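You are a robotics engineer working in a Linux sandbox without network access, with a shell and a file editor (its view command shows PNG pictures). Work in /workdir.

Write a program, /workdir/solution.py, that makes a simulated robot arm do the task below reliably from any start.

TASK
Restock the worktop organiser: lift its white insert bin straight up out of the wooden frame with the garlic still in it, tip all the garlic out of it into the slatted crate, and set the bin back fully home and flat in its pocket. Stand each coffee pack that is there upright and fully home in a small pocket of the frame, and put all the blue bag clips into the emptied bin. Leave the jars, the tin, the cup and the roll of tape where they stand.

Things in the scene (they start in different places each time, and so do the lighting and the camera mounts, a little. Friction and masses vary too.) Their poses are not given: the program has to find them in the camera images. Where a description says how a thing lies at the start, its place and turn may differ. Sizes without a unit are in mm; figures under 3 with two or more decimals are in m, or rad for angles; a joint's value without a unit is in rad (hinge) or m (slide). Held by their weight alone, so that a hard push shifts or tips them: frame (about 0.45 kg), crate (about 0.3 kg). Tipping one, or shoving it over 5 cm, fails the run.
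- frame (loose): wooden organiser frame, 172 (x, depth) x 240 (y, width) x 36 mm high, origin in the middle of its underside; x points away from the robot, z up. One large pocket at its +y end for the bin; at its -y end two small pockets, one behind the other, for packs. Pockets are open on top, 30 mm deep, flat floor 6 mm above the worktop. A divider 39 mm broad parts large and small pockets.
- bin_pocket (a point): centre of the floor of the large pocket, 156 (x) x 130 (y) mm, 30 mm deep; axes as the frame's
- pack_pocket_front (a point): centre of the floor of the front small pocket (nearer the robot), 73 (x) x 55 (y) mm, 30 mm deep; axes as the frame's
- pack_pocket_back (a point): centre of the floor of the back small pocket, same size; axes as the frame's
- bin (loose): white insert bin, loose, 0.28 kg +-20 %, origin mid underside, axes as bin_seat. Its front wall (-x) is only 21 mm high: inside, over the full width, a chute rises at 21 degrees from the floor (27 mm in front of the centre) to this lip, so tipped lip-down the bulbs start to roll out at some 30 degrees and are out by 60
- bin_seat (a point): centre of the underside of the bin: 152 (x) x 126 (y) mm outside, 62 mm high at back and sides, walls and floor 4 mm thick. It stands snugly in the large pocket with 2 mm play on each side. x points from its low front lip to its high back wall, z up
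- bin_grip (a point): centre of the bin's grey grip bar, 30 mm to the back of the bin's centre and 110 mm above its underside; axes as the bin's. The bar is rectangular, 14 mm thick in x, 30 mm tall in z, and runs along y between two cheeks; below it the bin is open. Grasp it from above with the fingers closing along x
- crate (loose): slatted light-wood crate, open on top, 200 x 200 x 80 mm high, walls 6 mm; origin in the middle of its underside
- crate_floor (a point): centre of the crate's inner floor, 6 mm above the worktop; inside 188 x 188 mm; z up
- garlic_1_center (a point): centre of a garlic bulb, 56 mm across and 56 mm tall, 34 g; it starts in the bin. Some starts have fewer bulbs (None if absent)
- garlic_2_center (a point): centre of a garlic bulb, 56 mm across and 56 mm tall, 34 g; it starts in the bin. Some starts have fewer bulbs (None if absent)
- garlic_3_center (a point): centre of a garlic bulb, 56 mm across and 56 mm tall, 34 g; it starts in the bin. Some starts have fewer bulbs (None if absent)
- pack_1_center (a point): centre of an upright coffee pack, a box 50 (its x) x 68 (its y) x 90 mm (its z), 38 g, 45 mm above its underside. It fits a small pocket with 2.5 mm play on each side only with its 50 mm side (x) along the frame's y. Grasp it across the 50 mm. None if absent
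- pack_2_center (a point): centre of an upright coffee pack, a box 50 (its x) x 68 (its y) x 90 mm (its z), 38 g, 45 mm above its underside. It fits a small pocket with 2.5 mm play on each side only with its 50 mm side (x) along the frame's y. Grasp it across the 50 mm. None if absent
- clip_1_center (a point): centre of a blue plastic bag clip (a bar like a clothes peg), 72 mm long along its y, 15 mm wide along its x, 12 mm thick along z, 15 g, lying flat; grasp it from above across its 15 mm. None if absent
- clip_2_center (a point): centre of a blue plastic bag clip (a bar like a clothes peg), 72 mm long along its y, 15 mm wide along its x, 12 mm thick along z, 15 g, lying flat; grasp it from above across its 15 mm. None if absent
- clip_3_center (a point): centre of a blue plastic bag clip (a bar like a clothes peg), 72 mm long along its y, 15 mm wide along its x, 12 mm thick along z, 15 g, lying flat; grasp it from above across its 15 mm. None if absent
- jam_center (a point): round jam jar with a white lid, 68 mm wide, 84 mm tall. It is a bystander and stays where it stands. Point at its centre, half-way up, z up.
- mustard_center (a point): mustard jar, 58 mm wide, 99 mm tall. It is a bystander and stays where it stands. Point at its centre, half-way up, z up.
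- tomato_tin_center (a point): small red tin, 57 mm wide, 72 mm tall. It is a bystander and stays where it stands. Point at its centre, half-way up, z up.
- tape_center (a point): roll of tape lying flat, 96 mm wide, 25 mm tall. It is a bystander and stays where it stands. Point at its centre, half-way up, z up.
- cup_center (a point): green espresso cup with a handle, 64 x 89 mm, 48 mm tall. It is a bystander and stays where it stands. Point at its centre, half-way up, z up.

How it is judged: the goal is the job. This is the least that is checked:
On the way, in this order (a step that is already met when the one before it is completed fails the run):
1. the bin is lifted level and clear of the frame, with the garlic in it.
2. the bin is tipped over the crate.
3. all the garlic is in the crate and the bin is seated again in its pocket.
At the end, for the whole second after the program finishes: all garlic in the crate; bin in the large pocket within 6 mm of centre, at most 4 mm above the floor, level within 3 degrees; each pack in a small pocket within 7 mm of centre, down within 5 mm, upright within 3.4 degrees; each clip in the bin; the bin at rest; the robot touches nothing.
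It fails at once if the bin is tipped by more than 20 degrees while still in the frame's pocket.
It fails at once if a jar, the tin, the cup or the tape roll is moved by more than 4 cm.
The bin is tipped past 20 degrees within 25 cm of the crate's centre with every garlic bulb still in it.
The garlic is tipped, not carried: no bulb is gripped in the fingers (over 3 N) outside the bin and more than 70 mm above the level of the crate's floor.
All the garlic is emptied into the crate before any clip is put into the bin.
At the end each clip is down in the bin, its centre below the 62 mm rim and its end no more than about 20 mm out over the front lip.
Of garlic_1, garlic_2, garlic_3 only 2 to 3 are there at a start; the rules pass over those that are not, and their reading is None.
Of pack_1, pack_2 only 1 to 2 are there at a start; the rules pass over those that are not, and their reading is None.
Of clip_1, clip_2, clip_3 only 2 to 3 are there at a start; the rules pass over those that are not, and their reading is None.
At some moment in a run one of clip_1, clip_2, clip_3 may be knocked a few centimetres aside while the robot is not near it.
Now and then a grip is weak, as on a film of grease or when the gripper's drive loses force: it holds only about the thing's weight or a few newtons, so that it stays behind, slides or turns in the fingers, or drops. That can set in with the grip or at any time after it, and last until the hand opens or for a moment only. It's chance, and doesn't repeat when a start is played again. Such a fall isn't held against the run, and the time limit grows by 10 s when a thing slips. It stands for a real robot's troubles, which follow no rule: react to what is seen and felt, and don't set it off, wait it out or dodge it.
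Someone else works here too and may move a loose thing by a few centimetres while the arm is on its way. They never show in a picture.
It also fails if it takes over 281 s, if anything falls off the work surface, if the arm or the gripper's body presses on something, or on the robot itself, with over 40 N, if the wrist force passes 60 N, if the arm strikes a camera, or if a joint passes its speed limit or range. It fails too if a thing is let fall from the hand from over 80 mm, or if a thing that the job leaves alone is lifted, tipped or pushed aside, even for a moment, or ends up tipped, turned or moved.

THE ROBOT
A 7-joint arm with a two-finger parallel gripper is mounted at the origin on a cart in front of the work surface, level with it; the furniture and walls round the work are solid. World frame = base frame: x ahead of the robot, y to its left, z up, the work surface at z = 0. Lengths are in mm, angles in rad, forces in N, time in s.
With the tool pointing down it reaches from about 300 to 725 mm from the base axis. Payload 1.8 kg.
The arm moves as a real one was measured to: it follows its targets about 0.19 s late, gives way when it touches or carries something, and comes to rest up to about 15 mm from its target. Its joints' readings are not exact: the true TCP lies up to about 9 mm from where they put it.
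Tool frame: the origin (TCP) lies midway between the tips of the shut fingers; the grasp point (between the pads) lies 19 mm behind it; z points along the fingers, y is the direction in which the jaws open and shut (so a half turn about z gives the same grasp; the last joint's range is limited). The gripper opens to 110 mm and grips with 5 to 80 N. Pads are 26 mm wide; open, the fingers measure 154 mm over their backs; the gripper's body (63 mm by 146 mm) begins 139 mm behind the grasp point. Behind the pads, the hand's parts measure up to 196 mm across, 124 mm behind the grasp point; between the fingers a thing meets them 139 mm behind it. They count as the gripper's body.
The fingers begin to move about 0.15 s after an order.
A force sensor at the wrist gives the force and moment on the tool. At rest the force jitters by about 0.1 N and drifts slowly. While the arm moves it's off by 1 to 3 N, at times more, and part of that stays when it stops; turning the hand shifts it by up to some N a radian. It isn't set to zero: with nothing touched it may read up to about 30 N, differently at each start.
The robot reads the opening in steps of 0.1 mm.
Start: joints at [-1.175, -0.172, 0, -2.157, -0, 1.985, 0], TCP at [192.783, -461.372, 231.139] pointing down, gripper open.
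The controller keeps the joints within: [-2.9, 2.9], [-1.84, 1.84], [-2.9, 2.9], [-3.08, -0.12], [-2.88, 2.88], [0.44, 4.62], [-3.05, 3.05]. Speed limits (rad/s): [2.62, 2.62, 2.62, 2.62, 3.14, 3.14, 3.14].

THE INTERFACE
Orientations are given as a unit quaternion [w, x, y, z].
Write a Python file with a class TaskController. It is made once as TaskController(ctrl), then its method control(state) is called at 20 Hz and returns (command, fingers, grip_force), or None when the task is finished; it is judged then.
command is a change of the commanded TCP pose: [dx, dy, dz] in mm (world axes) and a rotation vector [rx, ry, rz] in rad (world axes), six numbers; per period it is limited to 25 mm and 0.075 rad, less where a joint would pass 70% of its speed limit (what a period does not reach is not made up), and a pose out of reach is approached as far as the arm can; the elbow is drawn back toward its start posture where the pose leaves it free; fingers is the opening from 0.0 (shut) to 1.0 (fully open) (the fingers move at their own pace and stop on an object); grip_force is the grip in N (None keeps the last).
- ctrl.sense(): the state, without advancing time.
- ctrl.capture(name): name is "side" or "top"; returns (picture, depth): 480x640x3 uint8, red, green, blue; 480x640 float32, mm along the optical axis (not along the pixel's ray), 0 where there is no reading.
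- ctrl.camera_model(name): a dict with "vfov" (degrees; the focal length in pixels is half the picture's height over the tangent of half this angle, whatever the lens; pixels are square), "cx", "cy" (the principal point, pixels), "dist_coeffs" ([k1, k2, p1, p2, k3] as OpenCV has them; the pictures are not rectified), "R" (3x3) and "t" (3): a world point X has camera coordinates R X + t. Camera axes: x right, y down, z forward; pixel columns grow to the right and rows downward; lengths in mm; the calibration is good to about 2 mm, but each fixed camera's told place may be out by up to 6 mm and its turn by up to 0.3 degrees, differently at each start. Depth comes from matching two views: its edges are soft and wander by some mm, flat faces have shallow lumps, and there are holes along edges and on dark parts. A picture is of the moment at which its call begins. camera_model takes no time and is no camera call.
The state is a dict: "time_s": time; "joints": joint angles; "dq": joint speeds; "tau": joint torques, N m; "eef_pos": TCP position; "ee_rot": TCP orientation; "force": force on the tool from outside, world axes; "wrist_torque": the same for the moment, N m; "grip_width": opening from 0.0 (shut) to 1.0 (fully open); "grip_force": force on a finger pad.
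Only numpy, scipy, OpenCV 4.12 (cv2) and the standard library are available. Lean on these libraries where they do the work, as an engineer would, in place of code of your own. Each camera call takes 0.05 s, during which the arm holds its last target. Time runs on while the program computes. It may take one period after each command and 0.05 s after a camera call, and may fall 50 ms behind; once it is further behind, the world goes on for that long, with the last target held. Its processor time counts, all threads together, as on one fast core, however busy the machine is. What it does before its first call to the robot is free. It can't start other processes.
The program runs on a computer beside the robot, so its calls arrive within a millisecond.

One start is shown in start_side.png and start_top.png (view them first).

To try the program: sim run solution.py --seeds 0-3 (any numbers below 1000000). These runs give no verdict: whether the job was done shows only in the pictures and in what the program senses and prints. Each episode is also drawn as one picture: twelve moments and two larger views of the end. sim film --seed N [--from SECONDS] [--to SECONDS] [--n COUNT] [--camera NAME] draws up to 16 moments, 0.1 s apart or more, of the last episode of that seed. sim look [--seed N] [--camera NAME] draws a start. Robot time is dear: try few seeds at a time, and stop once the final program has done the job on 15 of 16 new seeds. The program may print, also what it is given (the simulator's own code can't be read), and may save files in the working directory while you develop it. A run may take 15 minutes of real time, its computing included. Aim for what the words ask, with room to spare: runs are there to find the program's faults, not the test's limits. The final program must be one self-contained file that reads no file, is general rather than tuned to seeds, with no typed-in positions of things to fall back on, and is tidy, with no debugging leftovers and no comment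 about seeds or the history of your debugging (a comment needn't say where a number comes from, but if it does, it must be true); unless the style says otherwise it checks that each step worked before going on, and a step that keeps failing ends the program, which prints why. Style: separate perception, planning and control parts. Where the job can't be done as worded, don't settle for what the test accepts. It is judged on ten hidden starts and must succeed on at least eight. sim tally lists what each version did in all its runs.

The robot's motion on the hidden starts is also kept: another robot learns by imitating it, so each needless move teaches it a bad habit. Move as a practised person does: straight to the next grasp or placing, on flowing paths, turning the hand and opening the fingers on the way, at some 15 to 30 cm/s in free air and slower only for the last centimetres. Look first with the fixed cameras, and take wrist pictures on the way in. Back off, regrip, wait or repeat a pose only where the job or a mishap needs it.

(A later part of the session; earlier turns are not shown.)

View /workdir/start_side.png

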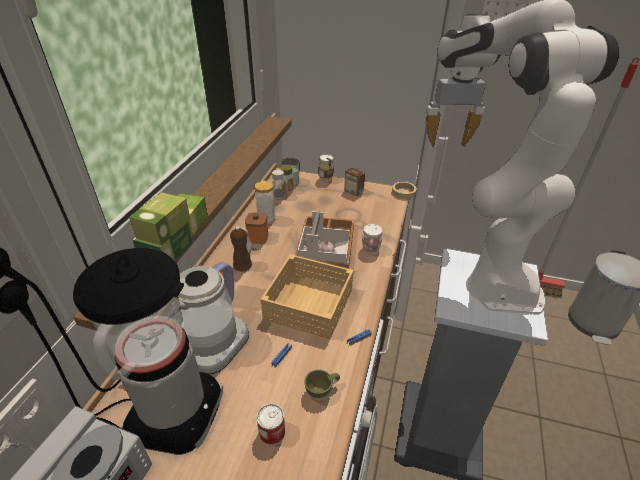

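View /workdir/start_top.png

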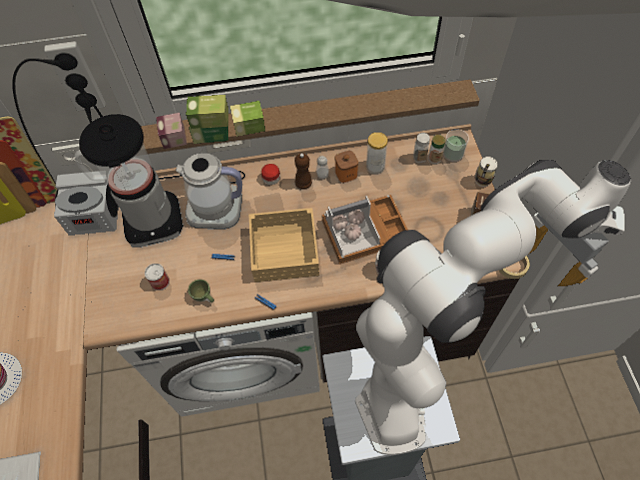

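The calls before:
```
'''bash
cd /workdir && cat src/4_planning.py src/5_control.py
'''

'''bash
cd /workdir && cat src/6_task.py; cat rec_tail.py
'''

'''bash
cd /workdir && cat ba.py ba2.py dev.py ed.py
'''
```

```text
# =============================================================================
# Planning
# =============================================================================

HEADROOM, SIDE_ROOM = 30.0, 15.0
HALF_TURN = make_pose(yaw=np.pi)
ACROSS_X = make_pose(yaw=np.pi / 2, roll=np.pi)
Grasp = namedtuple("Grasp", "on_thing width opening squeeze clearance", defaults=[np.inf])


def to_coordinates(pose):
    """Position and Euler angles, the yaw on the branch that the last joint can reach."""
    yaw, pitch, roll = Rotation.from_matrix(pose[:3, :3]).as_euler("ZYX")
    azimuth = np.arctan2(pose[1, 3], pose[0, 3])
    return np.r_[pose[:3, 3], azimuth + wrap(yaw - azimuth), pitch, roll % (2 * np.pi)]


def from_coordinates(coordinates):
    return make_pose(coordinates[:3], *coordinates[3:])


def turning_cost(hand, goal, limit=2.5):
    """How far the wrist must turn, with a penalty near the end of its range."""
    yaw = to_coordinates(goal)[3]
    return abs(yaw - to_coordinates(hand)[3]) + 10 * (abs(yaw - np.arctan2(goal[1, 3], goal[0, 3])) > limit)


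def handier(hand, goal, limit=2.5):
    """The goal or its half turn, whichever the wrist reaches more easily."""
    return min((goal, goal @ HALF_TURN), key=lambda pose: turning_cost(hand, pose, limit))


def route(scene, start, goal, body):
    """Waypoints of the lowest arch from above the start to above the goal that the body (tool axes) clears."""
    heights = scene.heights(SIDE_ROOM)
    stations = np.linspace(to_coordinates(start), to_coordinates(goal), 50)
    for i, station in enumerate(stations):
        points = apply(from_coordinates(station), body)
        lift = (heights[cells_of(points)] + HEADROOM - points[:, 2]).max()
        station[2] += lift if 0 < i < len(stations) - 1 else max(lift, 0)
    profile = np.r_[np.c_[np.arange(len(stations)), stations[:, 2]], [(0, -1e3), (len(stations) - 1, -1e3)]]
    crests = np.sort(ConvexHull(profile).vertices)[:-2]
    stations[:, 2] = np.interp(np.arange(len(stations)), crests, stations[crests, 2])
    return [from_coordinates(station) for station in stations]


def roomiest_grasp(scene, thing, options):
    """The first of the grasps that leaves the fingers room, else the roomiest."""
    others = [apply(t.pose, t.shape.points) for t in scene.things() + scene.clips if t is not thing]
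    obstacles = np.vstack([scene.fixtures] + others)
    obstacles = obstacles[np.argsort(np.linalg.norm((obstacles - thing.pose[:3, 3])[:, :2], axis=1))[:600]]
    grasps = []
    for option in options:
        distances = hand_shape(option.opening).distance(thing.pose @ option.on_thing, obstacles)
        grasps.append(option._replace(clearance=np.partition(distances, 2)[2]))
        if grasps[-1].clearance > 6:
            break
    return max(grasps, key=lambda grasp: grasp.clearance)


def clip_grasp(scene, clip):
    """Across the clip; near one end, or with the hand leaning away, if something stands close by."""
    return roomiest_grasp(scene, clip, [
        Grasp(make_pose((0, along, 10 * abs(pitch) - 3), 0, pitch) @ ACROSS_X, CLIP_WIDTH, opening, 20)
        for pitch in (0, 0.2, -0.2, 0.4, -0.4) for along in (0, -12, 12, -24, 24) for opening in (40, 26)])


def pack_grasp(scene, pack):
    return roomiest_grasp(scene, pack, [Grasp(make_pose((0, along, 15)) @ ACROSS_X, PACK_WIDTH, opening, 25)
                                        for along in (0, -10, 10) for opening in (74, 64)])


def free_spot(scene, near, radius):
    """The nearest point of the worktop, well within reach, with nothing within the radius of it."""
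    spots = CELL_CENTRES[(scene.heights(radius) == 0).ravel() & (CELL_CENTRES[:, 0] > 370)
                         & (np.abs(np.linalg.norm(CELL_CENTRES, axis=1) - 520) < 110)]
    if not len(spots):
        raise Failure("there is no free place on the worktop")
    return spots[np.linalg.norm(spots - near, axis=1).argmin()]


def righting_plan(scene, pack, hand, joints):
    """A slanting grasp on a fallen pack, and the hand's pose that then stands it upright on a free spot."""
    options = [Grasp(make_pose((0, 0, 12), yaw) @ make_pose(roll=lean) @ make_pose(-12 * UP) @ ACROSS_X,
                     width, round(width) + 24, 40)
               for yaw, width in ((0, PACK_WIDTH), (np.pi / 2, 68)) for lean in (0.8, -0.8, 1.1, -1.1, 0.5, -0.5)]
    options = [grasp for grasp in options if (pack.pose @ grasp.on_thing)[2, 2] < -0.6
               and within_reach(handier(hand, pack.pose @ grasp.on_thing), joints)]
    if options:
        grasp = roomiest_grasp(scene, pack, options)
        holding = handier(hand, pack.pose @ grasp.on_thing)
        spot = free_spot(scene, pack.pose[:3, 3], 75) + (PACK_HEIGHT / 2 - 3) * UP
        goals = [make_pose(spot, yaw) @ inverse(pack.pose) @ holding for yaw in np.arange(0, 2 * np.pi, 0.4)]
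        heights = scene.heights(SIDE_ROOM, [pack])
        for goal in sorted(goals, key=lambda pose: turning_cost(holding, pose)):
            body = apply(goal, hand_shape(grasp.opening).points)
            if np.all(body[:, 2] > heights[cells_of(body)] + 10) and within_reach(goal, joints):
                return grasp, goal
    raise Failure("a fallen pack lies so that the arm cannot stand it up")


def centred_between_pads(in_hand, grasp):
    """A thing's pose in tool axes once the closing pads have centred it and squared its x faces."""
    across = in_hand[:3, 0]
    squared = displaced(np.eye(4), np.r_[0, 0, 0, np.cross(across, (0, np.sign(across[1]), 0))]) @ in_hand
    squared[1, 3] -= (squared @ grasp.on_thing)[1, 3]
    return squared


def pouring_frame(scene):
    """The crate's pose, turned so that x points sideways, away from the organiser.

    Tipping the lip towards the robot would fold the arm into itself, so the bin is turned a quarter first.
    """
    away = np.copysign(np.pi / 2, scene.crate.pose[1, 3] - scene.frame.pose[1, 3])
    return make_pose(scene.crate.pose[:3, 3], away + wrap(yaw_of(scene.crate.pose) - away, np.pi / 2))


def tipped_bin(scene, degrees):
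    """The bin's pose at a stage of pouring: its lip low over the crate's middle, its underside clear of the wall."""
    x = np.interp(degrees, (0, 15, 30), (-35, 0, 22))
    z = np.interp(degrees, (0, 15, 30, 65), (CRATE_HEIGHT + HEADROOM + 2, 90, 68, 70))
    return pouring_frame(scene) @ make_pose((x, 0, z), 0, -np.radians(degrees)) @ make_pose(-BIN_TOE)


def bin_grasp(scene, _):
    """The grip on the bar from which the wrist can make the turn to the crate."""
    options = [make_pose(BIN_BAR - 22 * UP, yaw, 0, np.pi) for yaw in (-np.pi / 2, np.pi / 2)]
    return Grasp(max(options, key=lambda on_bin: (tipped_bin(scene, 0) @ on_bin)[0, 0]), BAR_THICKNESS, 44, 60)


def clip_berth(scene, number, forward):
    """Where a clip is let go: side by side with the others, lengthwise in the bin, its end short of the bar."""
    return scene.bin.pose @ make_pose((-25 - forward, (-17, 17, 0)[number % 3], 24), np.pi / 2)


def crowds_the_bar(scene, hand):
    return apply(inverse(scene.bin.pose), hand[:3, 3])[0] > -10


def free_pack_pocket(scene):
    taken = [scene.pocket_of(pack) for pack in scene.packs]
    return next(pocket for index, pocket in enumerate(PACK_POCKETS) if index not in taken)


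def next_to_stow(scene, hand):
    """The nearest pack, else the nearest clip; what is hemmed in or half hidden waits for the rest to go."""
    def rank(thing):
        grasp = pack_grasp(scene, thing) if thing.shape is PACK else clip_grasp(scene, thing)
        awkward = grasp.clearance < 3 or (thing.shape is CLIP and thing.match < 0.6)
        return awkward, thing.shape is CLIP, np.linalg.norm((thing.pose - hand)[:3, 3])

    return min([pack for pack in scene.packs if scene.pocket_of(pack) is None] + scene.clips, key=rank, default=None)


def out_of_the_way(hand, side):
    """The arm stretched out high to the left (side 1) or right (side -1), clear of the top camera's view."""
    azimuth = 0.85 if side > 0 else -0.62
    return handier(hand, make_pose(apply(make_pose(yaw=azimuth), (650, 0, 200)), to_coordinates(hand)[3], 0, np.pi))


# =============================================================================
# Control
# =============================================================================

PERIOD = 0.05
TURN_SPEED = 1.0
FLANGE_TO_TCP = 241.3


class Trajectory:
    """A sum of straight strokes whose speed ramps overlap, so that corners are rounded."""
    RAMP = 0.6

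    def __init__(self, pose):
        self.time = 0.0
        self.restart(pose)

    def restart(self, pose):
        self.origin = self.goal = to_coordinates(pose)
        self.strokes, self.end = [], self.time

    def _add(self, start, pose, speed, turn_speed):
        change = to_coordinates(pose) - self.goal
        duration = max(np.linalg.norm(change[:3]) / speed, np.linalg.norm(change[3:]) / turn_speed, 1e-3)
        self.strokes.append((start, duration, change))
        self.goal = self.goal + change
        self.end = max(self.end, start + duration)

    def append(self, pose, speed, turn_speed=TURN_SPEED):
        """Go on to the pose after the strokes so far."""
        self._add(max(self.end, self.time), pose, speed, turn_speed)

    def amend(self, pose):
        """Bend the path, starting now, so that it ends at the pose."""
        self._add(self.time, pose, 150, TURN_SPEED)

    def brake(self):
        """End the path where it is now."""
        self.restart(self.pose(0))

    def remaining(self):
        """Time until the last stroke begins to brake."""
        return self.end - self.time

    def _ramped(self, time):
        share = min(max(time / self.RAMP, 0), 1)
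        return self.RAMP * share ** 3 * (1 - share / 2) + max(time - self.RAMP, 0)

    def pose(self, ahead):
        time = self.time + ahead
        while self.strokes and sum(self.strokes[0][:2]) < self.time - 3 * self.RAMP:
            self.origin = self.origin + self.strokes.pop(0)[2]
        return from_coordinates(self.origin + sum(
            change * (self._ramped(time - start) - self._ramped(time - start - duration)) / duration
            for start, duration, change in self.strokes))


class Arm:
    """Makes the calibrated TCP follow a trajectory in spite of the arm's softness and joint friction."""
    LAG = 0.19
    # Fitted to logged motion, in N, m and rad.
    JOINT_STIFFNESS = np.diag([40, 30, 50, 25, 35, 25, 10.0])
    FLANGE_STIFFNESS = np.diag([400.0] * 3 + [15.0] * 3)
    FRICTION_BIAS = np.array([0.08, -0.60, 0.37, -0.27, 0.0, -0.11, 0.0])
    FRICTION = np.array([0.50, 1.12, 0.74, 0.86, 0.88, 0.77, 0.37])

    def __init__(self, state, calibration):
        self.calibration = calibration
        self.commanded = kinematics(state["joints"])[0]
        self.path = Trajectory(calibration.hand_pose(state["joints"]))
        self.lean = -self.FRICTION_BIAS / self.FRICTION
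        self.integral, self.reading_error = np.zeros(6), twist_between(self.commanded, self.path.pose(0))
        self.opening, self.squeeze, self.load = FULL_OPENING, 40.0, 0.0
        self.pressing = self.picture_due = False
        self.wrenches = deque(maxlen=20)
        self.clock = state["time_s"]
        self.sense(state)

    def sense(self, state):
        self.joints = np.array(state["joints"])
        self.pose, self.jacobian, _ = kinematics(self.joints + self.calibration.joint_errors)
        self.width, self.pad_force = state["grip_width"] * FULL_OPENING, state["grip_force"]
        self.wrenches.append(np.r_[state["force"], state["wrist_torque"]])

    def wrench(self, samples):
        return np.median(list(self.wrenches)[-samples:], axis=0)

    @property
    def goal(self):
        return from_coordinates(self.path.goal)

    def distance_to(self, pose):
        return np.linalg.norm((self.pose - pose)[:3, 3])

    def contact_point(self, before, level):
        """Where the push that has come on since the wrench was `before` acts on a level plane; None if too faint."""
        force, moment = np.split(self.wrench(4) - before, 2)
        if force[2] < 1.5:
            return None
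        on_line = apply(self.pose, -FLANGE_TO_TCP * UP) + np.cross(force, 1e3 * moment) / (force @ force)
        return on_line + force * (level - on_line[2]) / force[2]

    def halt(self):
        """Give up the path and hold the present pose."""
        self.path.restart(self.pose)

    def nudge(self, shift):
        """Make a small level step from where the hand is, overcoming the joints' friction at once."""
        twist = np.r_[shift, 0, 0, 0, 0]
        self.lean += np.linalg.pinv(self.jacobian) @ twist / 0.001
        goal = self.goal
        goal[:2, 3] = self.pose[:2, 3] + shift
        self.path.restart(goal)

    def _friction_offset(self, advance, error, dt):
        """The offset of the target that brings each joint to the verge of moving the way it should."""
        to_joints = np.linalg.pinv(self.jacobian)
        behind = np.clip(to_joints @ error / 0.004, -1, 1)
        self.lean += np.clip(to_joints @ advance / 0.004 + 6 * dt * behind, -0.7, 0.7)
        self.lean = np.clip(self.lean, -0.9, 0.9)
        at_tcp = self.jacobian * np.repeat([1e-3, 1], 3)[:, None]
        at_flange = at_tcp.copy()
        at_flange[:3] -= np.cross(at_tcp[3:].T, 1e-3 * FLANGE_TO_TCP * self.pose[:3, 2]).T
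        stiffness = self.JOINT_STIFFNESS + at_flange.T @ self.FLANGE_STIFFNESS @ at_flange
        torque = self.FRICTION_BIAS + self.FRICTION * self.lean + at_tcp[2] * self.load
        return self.jacobian @ np.linalg.solve(stiffness, torque)

    def _inertia_offset(self):
        """The offset of the target that accelerates the arm's mass along the path."""
        early, middle, late = (self.path.pose(ahead)[:3, 3] for ahead in (-0.2, -0.1, 0))
        return np.r_[0.7 * (early - 2 * middle + late), 0, 0, 0]

    def command(self, now):
        """This period's output to the robot."""
        dt, self.clock = min(max(now - self.clock, PERIOD), 2 * PERIOD), now
        expected = self.path.pose(PERIOD - self.LAG)
        self.path.time += dt
        # A target is held for a second period while a picture is taken, so it is aimed further ahead.
        reference = self.path.pose(self.picture_due * PERIOD / 2)
        advance = twist_between(self.path.pose(-dt), reference)
        error = twist_between(self.pose, expected) * (1, 1, not self.pressing, 1, 1, 1)
        limit = np.repeat([3, 0.012], 3)
        pace = np.abs(twist_between(expected, reference) / limit).max()
        bounded = np.clip(error, -limit, limit)
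        self.integral += dt * (0.7 * bounded / (1 + (pace / 4) ** 2) - 0.3 * self.integral)
        self.integral = np.clip(self.integral, -2 * limit, 2 * limit)
        self.reading_error += 0.3 * (self.jacobian @ self.calibration.joint_errors - self.reading_error)
        offset = self._friction_offset(advance, error, dt) + self.integral - self.reading_error
        offset += self._inertia_offset()
        step = twist_between(self.commanded, displaced(reference, offset))
        step /= max(1, np.linalg.norm(step[:3]) / 24.5, np.linalg.norm(step[3:]) / 0.073,
                    np.abs(np.linalg.pinv(self.jacobian) @ step).max() / 0.085)
        self.commanded = displaced(self.commanded, step)
        return step, self.opening / FULL_OPENING, self.squeeze
```

```text
# =============================================================================
# Task: each step is a generator that yields once per control period
# =============================================================================

FAST, MODERATE, SLOW = 240.0, 100.0, 45.0
TIP_SPEED = 0.6
BIN_WEIGHT, GARLIC_WEIGHT, MAX_SQUEEZE = 2.7, 0.8, 80.0
TRIES = 5


class Mishap(Exception):
    """A step went wrong in a way that another try may mend."""


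class Skills:
    """Looking, moving, picking and placing."""

    def __init__(self, ctrl, arm, scene):
        self.ctrl, self.arm, self.scene = ctrl, arm, scene
        self.held = self.grasp = self.picked_at = None

    def has_lost_it(self):
        return self.arm.width < self.grasp.width - 8

    def has_not_left(self):
        return self.picked_at is not None and self.arm.distance_to(self.picked_at) < 20

    def tick(self):
        """Let one period pass, watching the grip and the wrist force."""
        arm = self.arm
        yield
        if np.linalg.norm((arm.wrench(3) - arm.wrench(20))[:3]) > 14:
            raise Mishap("the hand ran into something")
        if self.held:
            if self.has_lost_it():
                raise Mishap("it slipped out of the fingers")
            if not self.has_not_left():
                self.picked_at = None
            if arm.pad_force < 0.6 * self.grasp.squeeze:
                arm.squeeze = MAX_SQUEEZE
                if self.has_not_left():
                    raise Mishap("the grip gave way")

    def until(self, condition, timeout=15.0):
        deadline = self.arm.path.time + timeout
        while not condition() and self.arm.path.time < deadline:
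            yield from self.tick()

    def until_remaining(self, seconds):
        yield from self.until(lambda: self.arm.path.remaining() <= seconds)

    def take_views(self):
        views = []
        for camera in self.scene.calibration.cameras:
            self.arm.picture_due = True
            yield
            self.arm.picture_due = False
            state = self.ctrl.sense()
            views.append(View(camera, *self.ctrl.capture(camera.name), state["joints"],
                              state["grip_width"] * FULL_OPENING))
        return views

    def look(self):
        self.scene.update((yield from self.take_views()))

    def step_aside(self, side):
        """Swing the arm out of the cameras' way and look."""
        goal = out_of_the_way(self.arm.goal, side)
        yield from self.travel(lambda: goal)
        yield from self.until_remaining(-0.3)
        yield from self.look()

    def travel(self, target, opening=None, careful=36):
        """Head for target(), setting the fingers and looking again on the way. Returns when it will be above it."""
        arm, path, goal = self.arm, self.arm.path, target()
        opening = arm.opening if opening is None else opening
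        body = np.vstack([hand_shape(round(max(opening, arm.width))).points[::3], np.zeros(3)])
        if self.held:
            body = np.vstack([body, apply(self.held.in_hand, self.held.shape.points[::2])])
        slanting = not self.held and goal[2, 2] > -0.97
        entry = goal @ make_pose(-55 * UP * slanting)
        waypoints = route(self.scene, arm.goal, entry, body)
        path.append(waypoints[0], MODERATE if self.held is self.scene.bin else 1.4 * MODERATE)
        departure = path.end
        for previous, waypoint in zip(waypoints, waypoints[1:]):
            last_stretch = np.linalg.norm((waypoints[-1] - previous)[:3, 3]) < careful
            path.append(waypoint, MODERATE if last_stretch else FAST)
        arrival = path.end
        path.append(entry, 0.8 * MODERATE)
        path.append(goal, 0.8 * MODERATE)
        yield from self.until(lambda: path.time > departure + 0.3)
        arm.opening = opening
        if arrival - path.time > 0.7:
            yield from self.until(lambda: path.time > arrival - 0.7)
            yield from self.look()
            path.amend(target())
        return arrival

    def reach(self, target, opening=None):
        """Move to target(), checking just above it that it is still there, and stopping at a touch."""
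        arm = self.arm
        for _ in range(TRIES):
            arrival = yield from self.travel(target, opening)
            yield from self.until(lambda: arm.path.time > arrival + 0.1)
            yield from self.look()
            shift = twist_between(arm.goal, target())
            if np.linalg.norm(shift[:3]) < 6 and np.linalg.norm(shift[3:]) < 0.15:
                arm.path.amend(target())
                yield from self.feel(4.0)
                return
            arm.path.brake()
        raise Mishap("it does not stay in one place")

    def feel(self, limit):
        """Follow the path until it ends or something pushes back; then return the wrench from before the touch."""
        arm = self.arm
        while arm.path.remaining() > -0.65:
            yield from self.tick()
            before = np.median(list(arm.wrenches)[-12:-2], axis=0)
            if arm.wrench(1)[2] - before[2] > limit:
                arm.halt()
                return before
        return None

    def pick(self, locate, plan):
        """Grip the thing that locate() gives, with the grasp that plan() chooses; anew if the thing is moved."""
        arm, start = self.arm, self.arm.goal
        grasp, planned_for = plan(self.scene, locate()), locate().pose

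        def target():
            nonlocal grasp, planned_for
            thing = locate()
            if thing.shape is CLIP and thing.pose[:3, 0] @ planned_for[:3, 0] < 0:
                thing.pose = thing.pose @ HALF_TURN
            if np.linalg.norm((thing.pose - planned_for)[:3, 3]) > 8:
                grasp, planned_for = plan(self.scene, thing), thing.pose
                arm.opening = grasp.opening
            goal = thing.pose @ grasp.on_thing
            if thing is self.scene.bin:
                return goal
            return handier(handier(start, planned_for @ grasp.on_thing), goal, 2.9)

        if arm.distance_to(target()) > 6 or arm.width < grasp.width:
            yield from self.reach(target, grasp.opening)
            yield from self.until(lambda: arm.distance_to(arm.goal) < 2, 0.3)
        if arm.distance_to(target()) > 7:
            raise Mishap("the fingers met something on the way down")
        arm.opening, arm.squeeze = 0.0, grasp.squeeze
        yield from self.until(lambda: arm.pad_force > 0.6 * grasp.squeeze or arm.width < grasp.width - 8, 0.7)
        yield from self.tick()
        if abs(arm.width - grasp.width) > 7:
            arm.opening = grasp.opening
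            raise Mishap(f"the fingers closed to {arm.width:.0f} mm instead of {grasp.width:.0f} mm")
        self.held, self.grasp, self.picked_at = locate(), grasp, arm.pose
        self.held.in_hand = centred_between_pads(inverse(arm.pose) @ self.held.pose, grasp)
        self.scene.taken(self.held)

    def release(self, gap):
        """Open the fingers until they are the gap wider than the thing."""
        arm = self.arm
        self.scene.let_go(self.held, arm.pose)
        self.held, arm.opening, arm.load = None, self.grasp.width + gap, 0.0
        yield from self.until(lambda: arm.width > self.grasp.width + 2, 1.0)

    def recover(self):
        """After a mishap: stop, get clear, and find out where things are now."""
        arm, thing = self.arm, self.held
        arm.pressing = False
        arm.halt()
        arm.wrenches.clear()
        lost = thing and self.has_lost_it()
        if thing and not lost and self.has_not_left():
            arm.path.append(self.picked_at, MODERATE)
            self.picked_at = None
            yield from self.until_remaining(-0.5)
            yield from self.release(12)
            return
        if lost:
            yield from self.release(0)
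        arm.path.append(raised(arm.pose, 50), 1.4 * MODERATE)
        while arm.path.remaining() > -0.6:
            arm.wrenches.clear()
            yield
        yield from self.look()
        if lost and thing.shape is not CLIP:
            yield from self.find_again(thing)

    def find_again(self, thing):
        away = -1 if thing.pose[1, 3] > 100 else 1
        for side in away, -away:
            if self.scene.find_fallen(thing):
                return
            yield from self.step_aside(side)
        if not self.scene.find_fallen(thing):
            raise Failure("a thing that fell cannot be found again")

    def insert(self, home):
        """Lower the held thing to home(), its pose when it stands on the floor of its pocket."""
        arm, thing = self.arm, self.held

        def target(height=POCKET_DEPTH + 16, turn=0.0):
            return raised(home(), height) @ make_pose(yaw=turn) @ inverse(thing.in_hand)

        def height():
            return (arm.pose @ thing.in_hand - home())[2, 3]

        yield from self.travel(target)
        for turn in 0, 0.012, -0.012:
            yield from self.until_remaining(-0.1)
            yield from self.look()
            arm.path.amend(target(turn=turn))
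            arm.path.append(target(-7, turn), SLOW)
            before = yield from self.feel(2.5)
            self.scene.frame.disturbed()
            sunk = False
            if before is not None and abs(height() - POCKET_DEPTH) < 8:
                sunk = yield from self.slide_off_the_rim(before, home())
            if sunk or 4 < height() < POCKET_DEPTH - 8:
                arm.path.append(raised(arm.pose, -height() - 8), SLOW)
                yield from self.feel(6.0)
            if height() < 7:
                return
            print(f"It stopped {height():.0f} mm above the pocket's floor; lifting it to look again")
            arm.path.append(raised(arm.pose, max(POCKET_DEPTH + 16 - height(), 10)), MODERATE)
            yield from self.until_remaining(-0.4)
        raise Mishap("it does not go into its pocket")

    def slide_off_the_rim(self, before, home):
        """Press lightly, and ease the held thing away from where it rests on the rim until it sinks in."""
        arm, level = self.arm, self.arm.pose[2, 3]
        half_size = np.abs(self.held.shape.corners[:, :2]).max(0)
        arm.path.restart(raised(arm.pose, -6))
        arm.pressing = True
        for wait in [0.3] + 8 * [0.55]:
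            yield from self.until(lambda: arm.pose[2, 3] < level - 2.5, wait)
            if arm.pose[2, 3] < level - 2.5:
                break
            contact = arm.contact_point(before, FRAME_HEIGHT)
            if contact is None:
                arm.path.amend(raised(arm.goal, -2))
            else:
                side = apply(inverse(home), contact)[:2] / half_size
                print('DBG contact', side, (arm.wrench(4) - before)[:3], arm.pose[:3, 3])
                arm.nudge(-1.8 * home[:2, :2] @ side / np.abs(side).max())
        arm.pressing = False
        return arm.pose[2, 3] < level - 2.5


class Job:
    """The steps of the job in order, each checked and tried again after a mishap."""
    ONE_BULB = 600  # square mm of garlic skin in a view

    def __init__(self, ctrl, arm, scene):
        self.arm, self.scene, self.do = arm, scene, Skills(ctrl, arm, scene)
        self.poured = False
        self.clips_binned, self.clips_known = 0, 2
        self.sides_to_look_from = [1, -1]

    def run(self):
        self.scene.survey((yield from self.do.take_views()))
        mishaps, troubled = 0, False
        for _ in range(8 * TRIES):
            try:
                if troubled:
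                    yield from self.do.recover()
                if (yield from self.next_step()):
                    print(f"Done: {len(self.scene.packs)} pack(s) and {self.clips_binned} clips put away")
                    return
                mishaps, troubled = 0, False
            except Mishap as mishap:
                print(f"Mishap at {self.arm.clock:.1f} s: {mishap}")
                mishaps, troubled = mishaps + 1, True
                self.sides_to_look_from = [1, -1]
                if mishaps == TRIES:
                    raise Failure(f"a step failed {TRIES} times running: {mishap}") from None
        raise Failure("things keep needing to be done again")

    def next_step(self):
        scene, held = self.scene, self.do.held
        self.clips_known = min(max(self.clips_known, self.clips_binned + len(scene.clips)), 3)
        if held is scene.bin or not (held or self.poured and scene.bin_is_home):
            return self.empty_bin()
        thing = held or next_to_stow(scene, self.arm.pose)
        if thing is None:
            return self.finish()
        return self.stow_pack(thing) if thing.shape is PACK else self.stow_clip(thing)

    def empty_bin(self):
        scene, do = self.scene, self.do
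        if not do.held:
            yield from do.pick(lambda: scene.bin, bin_grasp)
        if not self.poured:
            self.arm.load = BIN_WEIGHT + GARLIC_WEIGHT
            yield from self.pour()
        self.arm.load = BIN_WEIGHT
        yield from do.insert(lambda: scene.frame.pose @ BIN_POCKET)
        self.poured = scene.garlic_in_bin() < self.ONE_BULB
        yield from do.release(22)
        scene.bin_is_home = True

    def pour(self):
        arm, scene, do = self.arm, self.scene, self.do

        def hand_at(degrees):
            return tipped_bin(scene, degrees) @ inverse(scene.bin.in_hand)

        yield from do.travel(lambda: hand_at(0), careful=0)
        arm.path.append(hand_at(15), FAST, TIP_SPEED)
        yield from do.until_remaining(0.25)
        yield from do.look()
        arm.path.amend(hand_at(15))
        for stages in (30, 42, 54, 66), (55, 76), (55, 76):
            for degrees in stages:
                arm.path.append(hand_at(degrees), FAST, TIP_SPEED)
            yield from do.until_remaining(-0.7)
            yield from do.look()
            if scene.garlic_in_bin() < self.ONE_BULB:
                self.poured = True
                return
        raise Failure("the garlic does not roll out of the bin")

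    def stow_pack(self, pack):
        arm, scene, do = self.arm, self.scene, self.do
        if not do.held and tilt_of(pack.pose) > 0.6:
            yield from self.stand_up(pack)
        if not do.held:
            yield from do.pick(lambda: pack, pack_grasp)
        seat = raised(free_pack_pocket(scene), PACK_HEIGHT / 2)
        seat = min((seat, seat @ HALF_TURN),
                   key=lambda pose: turning_cost(arm.pose, scene.frame.pose @ pose @ inverse(pack.in_hand)))
        yield from do.insert(lambda: scene.frame.pose @ seat)
        yield from do.release(10)
        pack.pose = scene.frame.pose @ seat

    def stand_up(self, pack):
        arm, do = self.arm, self.do
        grasp, goal = righting_plan(self.scene, pack, arm.goal, arm.joints)
        yield from do.pick(lambda: pack, lambda *_: grasp)
        yield from do.reach(lambda: goal)
        yield from do.release(24)
        arm.path.append(arm.goal @ make_pose(-70 * UP), 1.4 * MODERATE)
        yield from do.until_remaining(-0.2)
        pack.pose = make_pose((*pack.pose[:2, 3], PACK_HEIGHT / 2), yaw_of(pack.pose))
        yield from do.look()

    def stow_clip(self, clip):
        arm, scene, do = self.arm, self.scene, self.do

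        def locate():
            nonlocal clip
            distances = [np.linalg.norm((other.pose - clip.pose)[:3, 3]) for other in scene.clips]
            if min(distances, default=np.inf) > 90:
                raise Mishap("the clip is no longer there")
            clip = scene.clips[np.argmin(distances)]
            return clip

        def target():
            berth = clip_berth(scene, self.clips_binned, forward)
            return min((pose @ inverse(clip.in_hand) for pose in (berth, berth @ HALF_TURN)),
                       key=lambda pose: turning_cost(start, pose) + 3 * crowds_the_bar(scene, pose))

        if not do.held:
            try:
                yield from do.pick(locate, clip_grasp)
            except Mishap:
                scene.clips = [other for other in scene.clips if other is not clip]
                raise
        start = arm.pose
        for forward in 0, 12, 24:
            yield from do.reach(target)
            if arm.distance_to(target()) < 25:
                yield from do.release(10)
                self.clips_binned += 1
                return
        raise Mishap("the clip cannot be lowered into the bin")

    def finish(self):
        """Withdraw and check the result. Returns whether the job is done."""
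        arm, scene, do = self.arm, self.scene, self.do
        arm.path.append(raised(arm.goal, max(170 - arm.goal[2, 3], 0)), 1.8 * MODERATE)
        yield from do.until_remaining(-0.6)
        yield from do.look()
        for thing in scene.bin, *scene.packs:
            if not scene.still_fits(thing):
                print('DBG misfit')
                yield from do.find_again(thing)
        if len(scene.packs) < len(PACK_POCKETS):
            scene.add_new_packs()
        if not scene.bin_is_home or next_to_stow(scene, arm.pose):
            return False
        missing = self.clips_binned < self.clips_known or not scene.packs
        unsure = self.clips_binned < 3 and scene.could_hide_a_clip()
        if self.sides_to_look_from and (missing or unsure):
            print('DBG look around', missing, unsure)
            yield from do.step_aside(self.sides_to_look_from.pop(0))
            return False
        if missing:
            raise Failure("a clip or a pack that should be there cannot be found")
        if scene.spilt_garlic():
            raise Failure("a garlic bulb lies outside the crate")
        return True


class TaskController:
    def __init__(self, ctrl):
        self.ctrl = ctrl
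        calibration = Calibration([Camera(name, i, ctrl.camera_model(name)) for i, name in enumerate(("side", "top"))])
        self.arm = Arm(ctrl.sense(), calibration)
        self.job = Job(ctrl, self.arm, Scene(calibration))
        self.steps = self.job.run()

    def control(self, state):
        self.arm.sense(state)
        try:
            next(self.steps)
        except StopIteration:
            return None
        except Failure as failure:
            print(f"Stopped: {failure}")
            return None
        return self.arm.command(self.ctrl.sense()["time_s"])


import pickle, traceback, time as _time
np.set_printoptions(precision=1, suppress=True, linewidth=200)
_Base = TaskController
class _Ctrl:
    def __init__(s, c): s.c, s.shots = c, []
    def sense(s): return s.c.sense()
    def camera_model(s, n): return s.c.camera_model(n)
    def capture(s, n):
        st = s.c.sense(); im = s.c.capture(n); s.shots.append((n, st, im)); return im
class TaskController(_Base):
    def __init__(s, ctrl):
        super().__init__(_Ctrl(ctrl)); s.log = []; s.looks = []; s.was = None
    def control(s, st):
        n = len(s.ctrl.shots)
        try: out = super().control(st)
        except Exception: print(traceback.format_exc()); out = None
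        sc, a, do = s.job.scene, s.arm, s.job.do
        s.log.append((st, a.path.pose(-.19), a.commanded, a.pose, a.opening))
        if len(s.ctrl.shots) > n and n % 2:
            nm = {id(FRAME): 'FRAME', id(BIN): 'BIN', id(CRATE): 'CRATE', id(PACK): 'PACK', id(CLIP): 'CLIP'}
            s.looks.append((n - 1, sc.calibration.errors.copy(), [(nm[id(t.shape)], t.pose, t.in_hand, t.match) for t in sc.things() + sc.clips]))
        if do.held is not s.was:
            t = do.held or s.was; k = 'bin' if t.shape is BIN else 'pack' if t.shape is PACK else 'clip'
            print('  %.1f %s %s w%.1f at' % (st['time_s'], 'got' if do.held else 'put', k, a.width), a.pose[:3, 3], 'frame', sc.frame.pose[:2, 3], 'rel', apply(inverse(sc.frame.pose), t.pose[:3, 3]), 'm%.2f' % t.match)
            s.was = do.held
        if out is None:
            m = {n: s.ctrl.camera_model(n) for n in ('top', 'side')}; key = int(m['top']['t'][0] * 100); print('key', key)
            pickle.dump(dict(log=s.log, looks=s.looks, m=m, n=len(s.ctrl.shots)), open('/workdir/data/r%d.pkl' % key, 'wb'))
            for i in range(0, len(s.ctrl.shots), 20): pickle.dump(s.ctrl.shots[i:i + 20], open('/workdir/data/r%d_%d.sh' % (key, i), 'wb'))
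        return out
```

```text
from dev import *
import re
keys=[re.findall(r'r(\d+)',f)[0] for f in sorted(glob.glob('data/r*.pkl'))]
WID=(.0003,.001,.002,.004)
data=[]
for key in keys:
    r=Run(key)
    if len(r.times)<12: continue
    Q=np.array([l[0]['joints'] for l in r.log]);T=np.array([l[0]['time_s'] for l in r.log]);St=np.zeros((len(Q),len(WID),7))
    for i in range(1,len(Q)): St[i]=np.clip(St[i-1]+(Q[i]-Q[i-1])/np.array(WID)[:,None],-1,1)
    rows=[]
    for k in range(1,len(r.times)):
        sc=r.scene(k);e=r.cal.errors.copy()
        def camblock(R):
            J=np.zeros((len(R.points),21));f=7*R.camera.index;J[:,f:f+6]=-twist_jacobian(R.points,R.gradients,R.camera.eye)
            if R.from_depth:J[:,f+6]=-(R.gradients*(R.points-R.camera.eye)).sum(1)
            return J
        for v,(nm,st,_) in zip(sc.views,r.shots[r.looks[k][0]:]):
            got=[];r.cal.absorb=lambda rs,pose,fr,j=None:got.append((rs,pose))
            sc._calibrate_on_hand(v);rs,P=got[0];Jq=kinematics(v.joints)[1];i=np.argmin(abs(T-st['time_s']))
            for R in rs:
                if len(R.points)<10: continue
                J=camblock(R);Jt=twist_jacobian(R.points,R.gradients,P[:3,3]);J[:,14:]=Jj=Jt@Jq
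                rows.append((J,R.residuals+J@e,R.weights,dict(Jj=Jj,s=St[i],tau=st['tau'],dq=st['dq'],tool=Jt@own_axes(P),face=np.full(len(J),.1*R.from_depth))))
        if k%4==1:
            got=[];sc._calibrate_on_worktop()
            for rs,_ in got: J=camblock(rs[0])[::5];rows.append((J,rs[0].residuals[::5]+J@e,rs[0].weights[::5]*5,None))
            Rs=[EdgeScan(v,FRAME,sc.frame.pose,s,2).rows() for v,s in sc.sights(sc.frame)]
            J=np.vstack([camblock(R) for R in Rs]);O=np.vstack([twist_jacobian(R.points,R.gradients,sc.frame.pose[:3,3]) for R in Rs])[:,[0,1,5]]
            res=np.concatenate([R.residuals for R in Rs]);w=np.concatenate([R.weights for R in Rs])*(abs(res)<1);Pm=np.eye(len(J))-O@np.linalg.solve(O.T@(O*w[:,None])+1e-9*np.eye(3),O.T*w)
            rows.append((Pm@J,Pm@(res+J@e),w*.5,None))
    data.append((key,e,rows))
pickle.dump(data,open('ba.pkl','wb'))
from dev import *
data=pickle.load(open('ba.pkl','rb'));np.set_printoptions(formatter={'float':'{:5.2f}'.format})
def solve(wi,use,verbose=False):
    sd=np.r_[[.02]*7,[.003*('b' in use)]*7,[3e-4*('e' in use)]*7,.02*('d' in use),np.array([2,2,2,.01,.01,0])*('t' in use),2]+1e-9;ng=len(sd)
    R=[]
    for key,e,rows in data:
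        G=np.vstack([np.zeros((len(J),ng)) if x is None else np.c_[x['Jj'],x['Jj']*x['s'][wi],x['Jj']*x['tau'],x['Jj']@x['dq'],x['tool'],x['face']] for J,r,w,x in rows])
        R.append([np.c_[G,np.vstack([r[0] for r in rows])],np.concatenate([r[1] for r in rows]),np.concatenate([r[2] for r in rows]),e.copy()])
    g=np.zeros(ng);pl=np.diag(1/np.square(Calibration.CAMERA_SPREAD*2+[.002]*7))
    for scale in 2,1,.7,.7:
        H=np.diag(1/sd**2);b=np.zeros(ng);keep=[];c=0
        for A,r,w,e in R:
            res=r-A@np.r_[g,e];t=w/(1+(res/scale)**2)**2;N=A.T@(A*t[:,None]);y=A.T@(t*r);D=np.linalg.inv(N[ng:,ng:]+pl);B=N[:ng,ng:]
            H+=N[:ng,:ng]-B@D@B.T;b+=y[:ng]-B@D@y[ng:];keep.append((D,B,y[ng:]));c+=(w*res**2/(1+(res/scale)**2)).sum()
        g=np.linalg.solve(H,b)
        for x,(D,B,y) in zip(R,keep): x[3]=D@(y-B.T@g)
    print(wi,use,'cost %.0f'%c,'\n  off',g[:7]*1e3,'back',g[7:14]*1e3,'\n  elas',g[14:21]*1e3,'delay %.4f'%g[21],'tool',g[22:27]*[1,1,1,1e3,1e3],'face %.2f'%g[28],'\n  sd',np.std([x[3] for x in R],0)*np.r_[[1,1,1,1e3,1e3,1e3,1e3]*2,[1e3]*7])
for a in (0,''),(0,'d'),(0,'b'),(1,'b'),(2,'b'),(3,'b'),(1,'e'),(1,'be'),(1,'bet'),(1,'bedt'): solve(*a)
import pickle,glob,time
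for f in sorted(glob.glob('/workdir/src/*.py')): exec(compile(open(f).read(),f,'exec'))
np.set_printoptions(precision=2,suppress=True,linewidth=200)
def overlay(view,items,centre,r=55,s=8):
    (u,v),=view.camera.project(np.array([centre],float))[0].astype(int)
    u=min(max(u,r),640-r);v=min(max(v,r),480-r)
    im=cv2.resize(np.clip(view.colour[v-r:v+r,u-r:u+r,::-1]*1.15,0,255).astype(np.uint8),None,fx=s,fy=s,interpolation=cv2.INTER_CUBIC)
    for shape,pose in items:
        k=~shape.hides(shape.points,apply(inverse(pose),view.camera.eye),-.2)
        for p in view.camera.project(apply(pose,shape.points[k]))[0]:
            cv2.circle(im,tuple(((p-[u-r,v-r]+.5)*s-.5).round().astype(int).tolist()),2 if s>5 else 1,(0,255,0),-1)
    return im
def mosaic(t,n,name):
    t=list(t)
    while len(t)%n: t.append(t[0]*0)
    cv2.imwrite(name,np.vstack([np.hstack(t[i:i+n]) for i in range(0,len(t),n)]))
class Run:
    def __init__(s,key):
        s.__dict__.update(pickle.load(open(f'/workdir/data/r{key}.pkl','rb')))
        s.shots=sum((pickle.load(open(f'/workdir/data/r{key}_{i}.sh','rb')) for i in range(0,s.n,20)),[])
        s.cams=[Camera(n,i,s.m[n]) for i,n in enumerate(('side','top'))];s.cal=Calibration(s.cams)
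        s.times=[s.shots[l[0]][1]['time_s'] for l in s.looks]
    def scene(s,k):
        n,err,th=s.looks[k];s.cal.errors=err.copy()
        for c in s.cams:c.correct(err[7*c.index:][:7])
        sc=Scene(s.cal);sc.views=[View(s.cams[nm=='top'],*im,st['joints'],st['grip_width']*110) for nm,st,im in s.shots[n:n+2]]
        T=[]
        for nm,p,ih,m in th:
            t=Thing(globals()[nm],p);t.in_hand=ih;t.match=m;T.append(t)
        sc.frame,sc.bin,sc.crate=T[:3];sc.packs=[t for t in T if t.shape is PACK];sc.clips=[t for t in T if t.shape is CLIP]
        return sc
import glob
def F(n): return glob.glob(f'/workdir/src/{n}_*')[0]
def sub(n,a,b):
    s=open(F(n)).read();assert a in s,(n,a);open(F(n),'w').write(s.replace(a,b))
def between(n,a,b,new):
    s=open(F(n)).read();i=s.index(a);j=s.index(b,i) if b else len(s);open(F(n),'w').write(s[:i]+new+s[j:])
```

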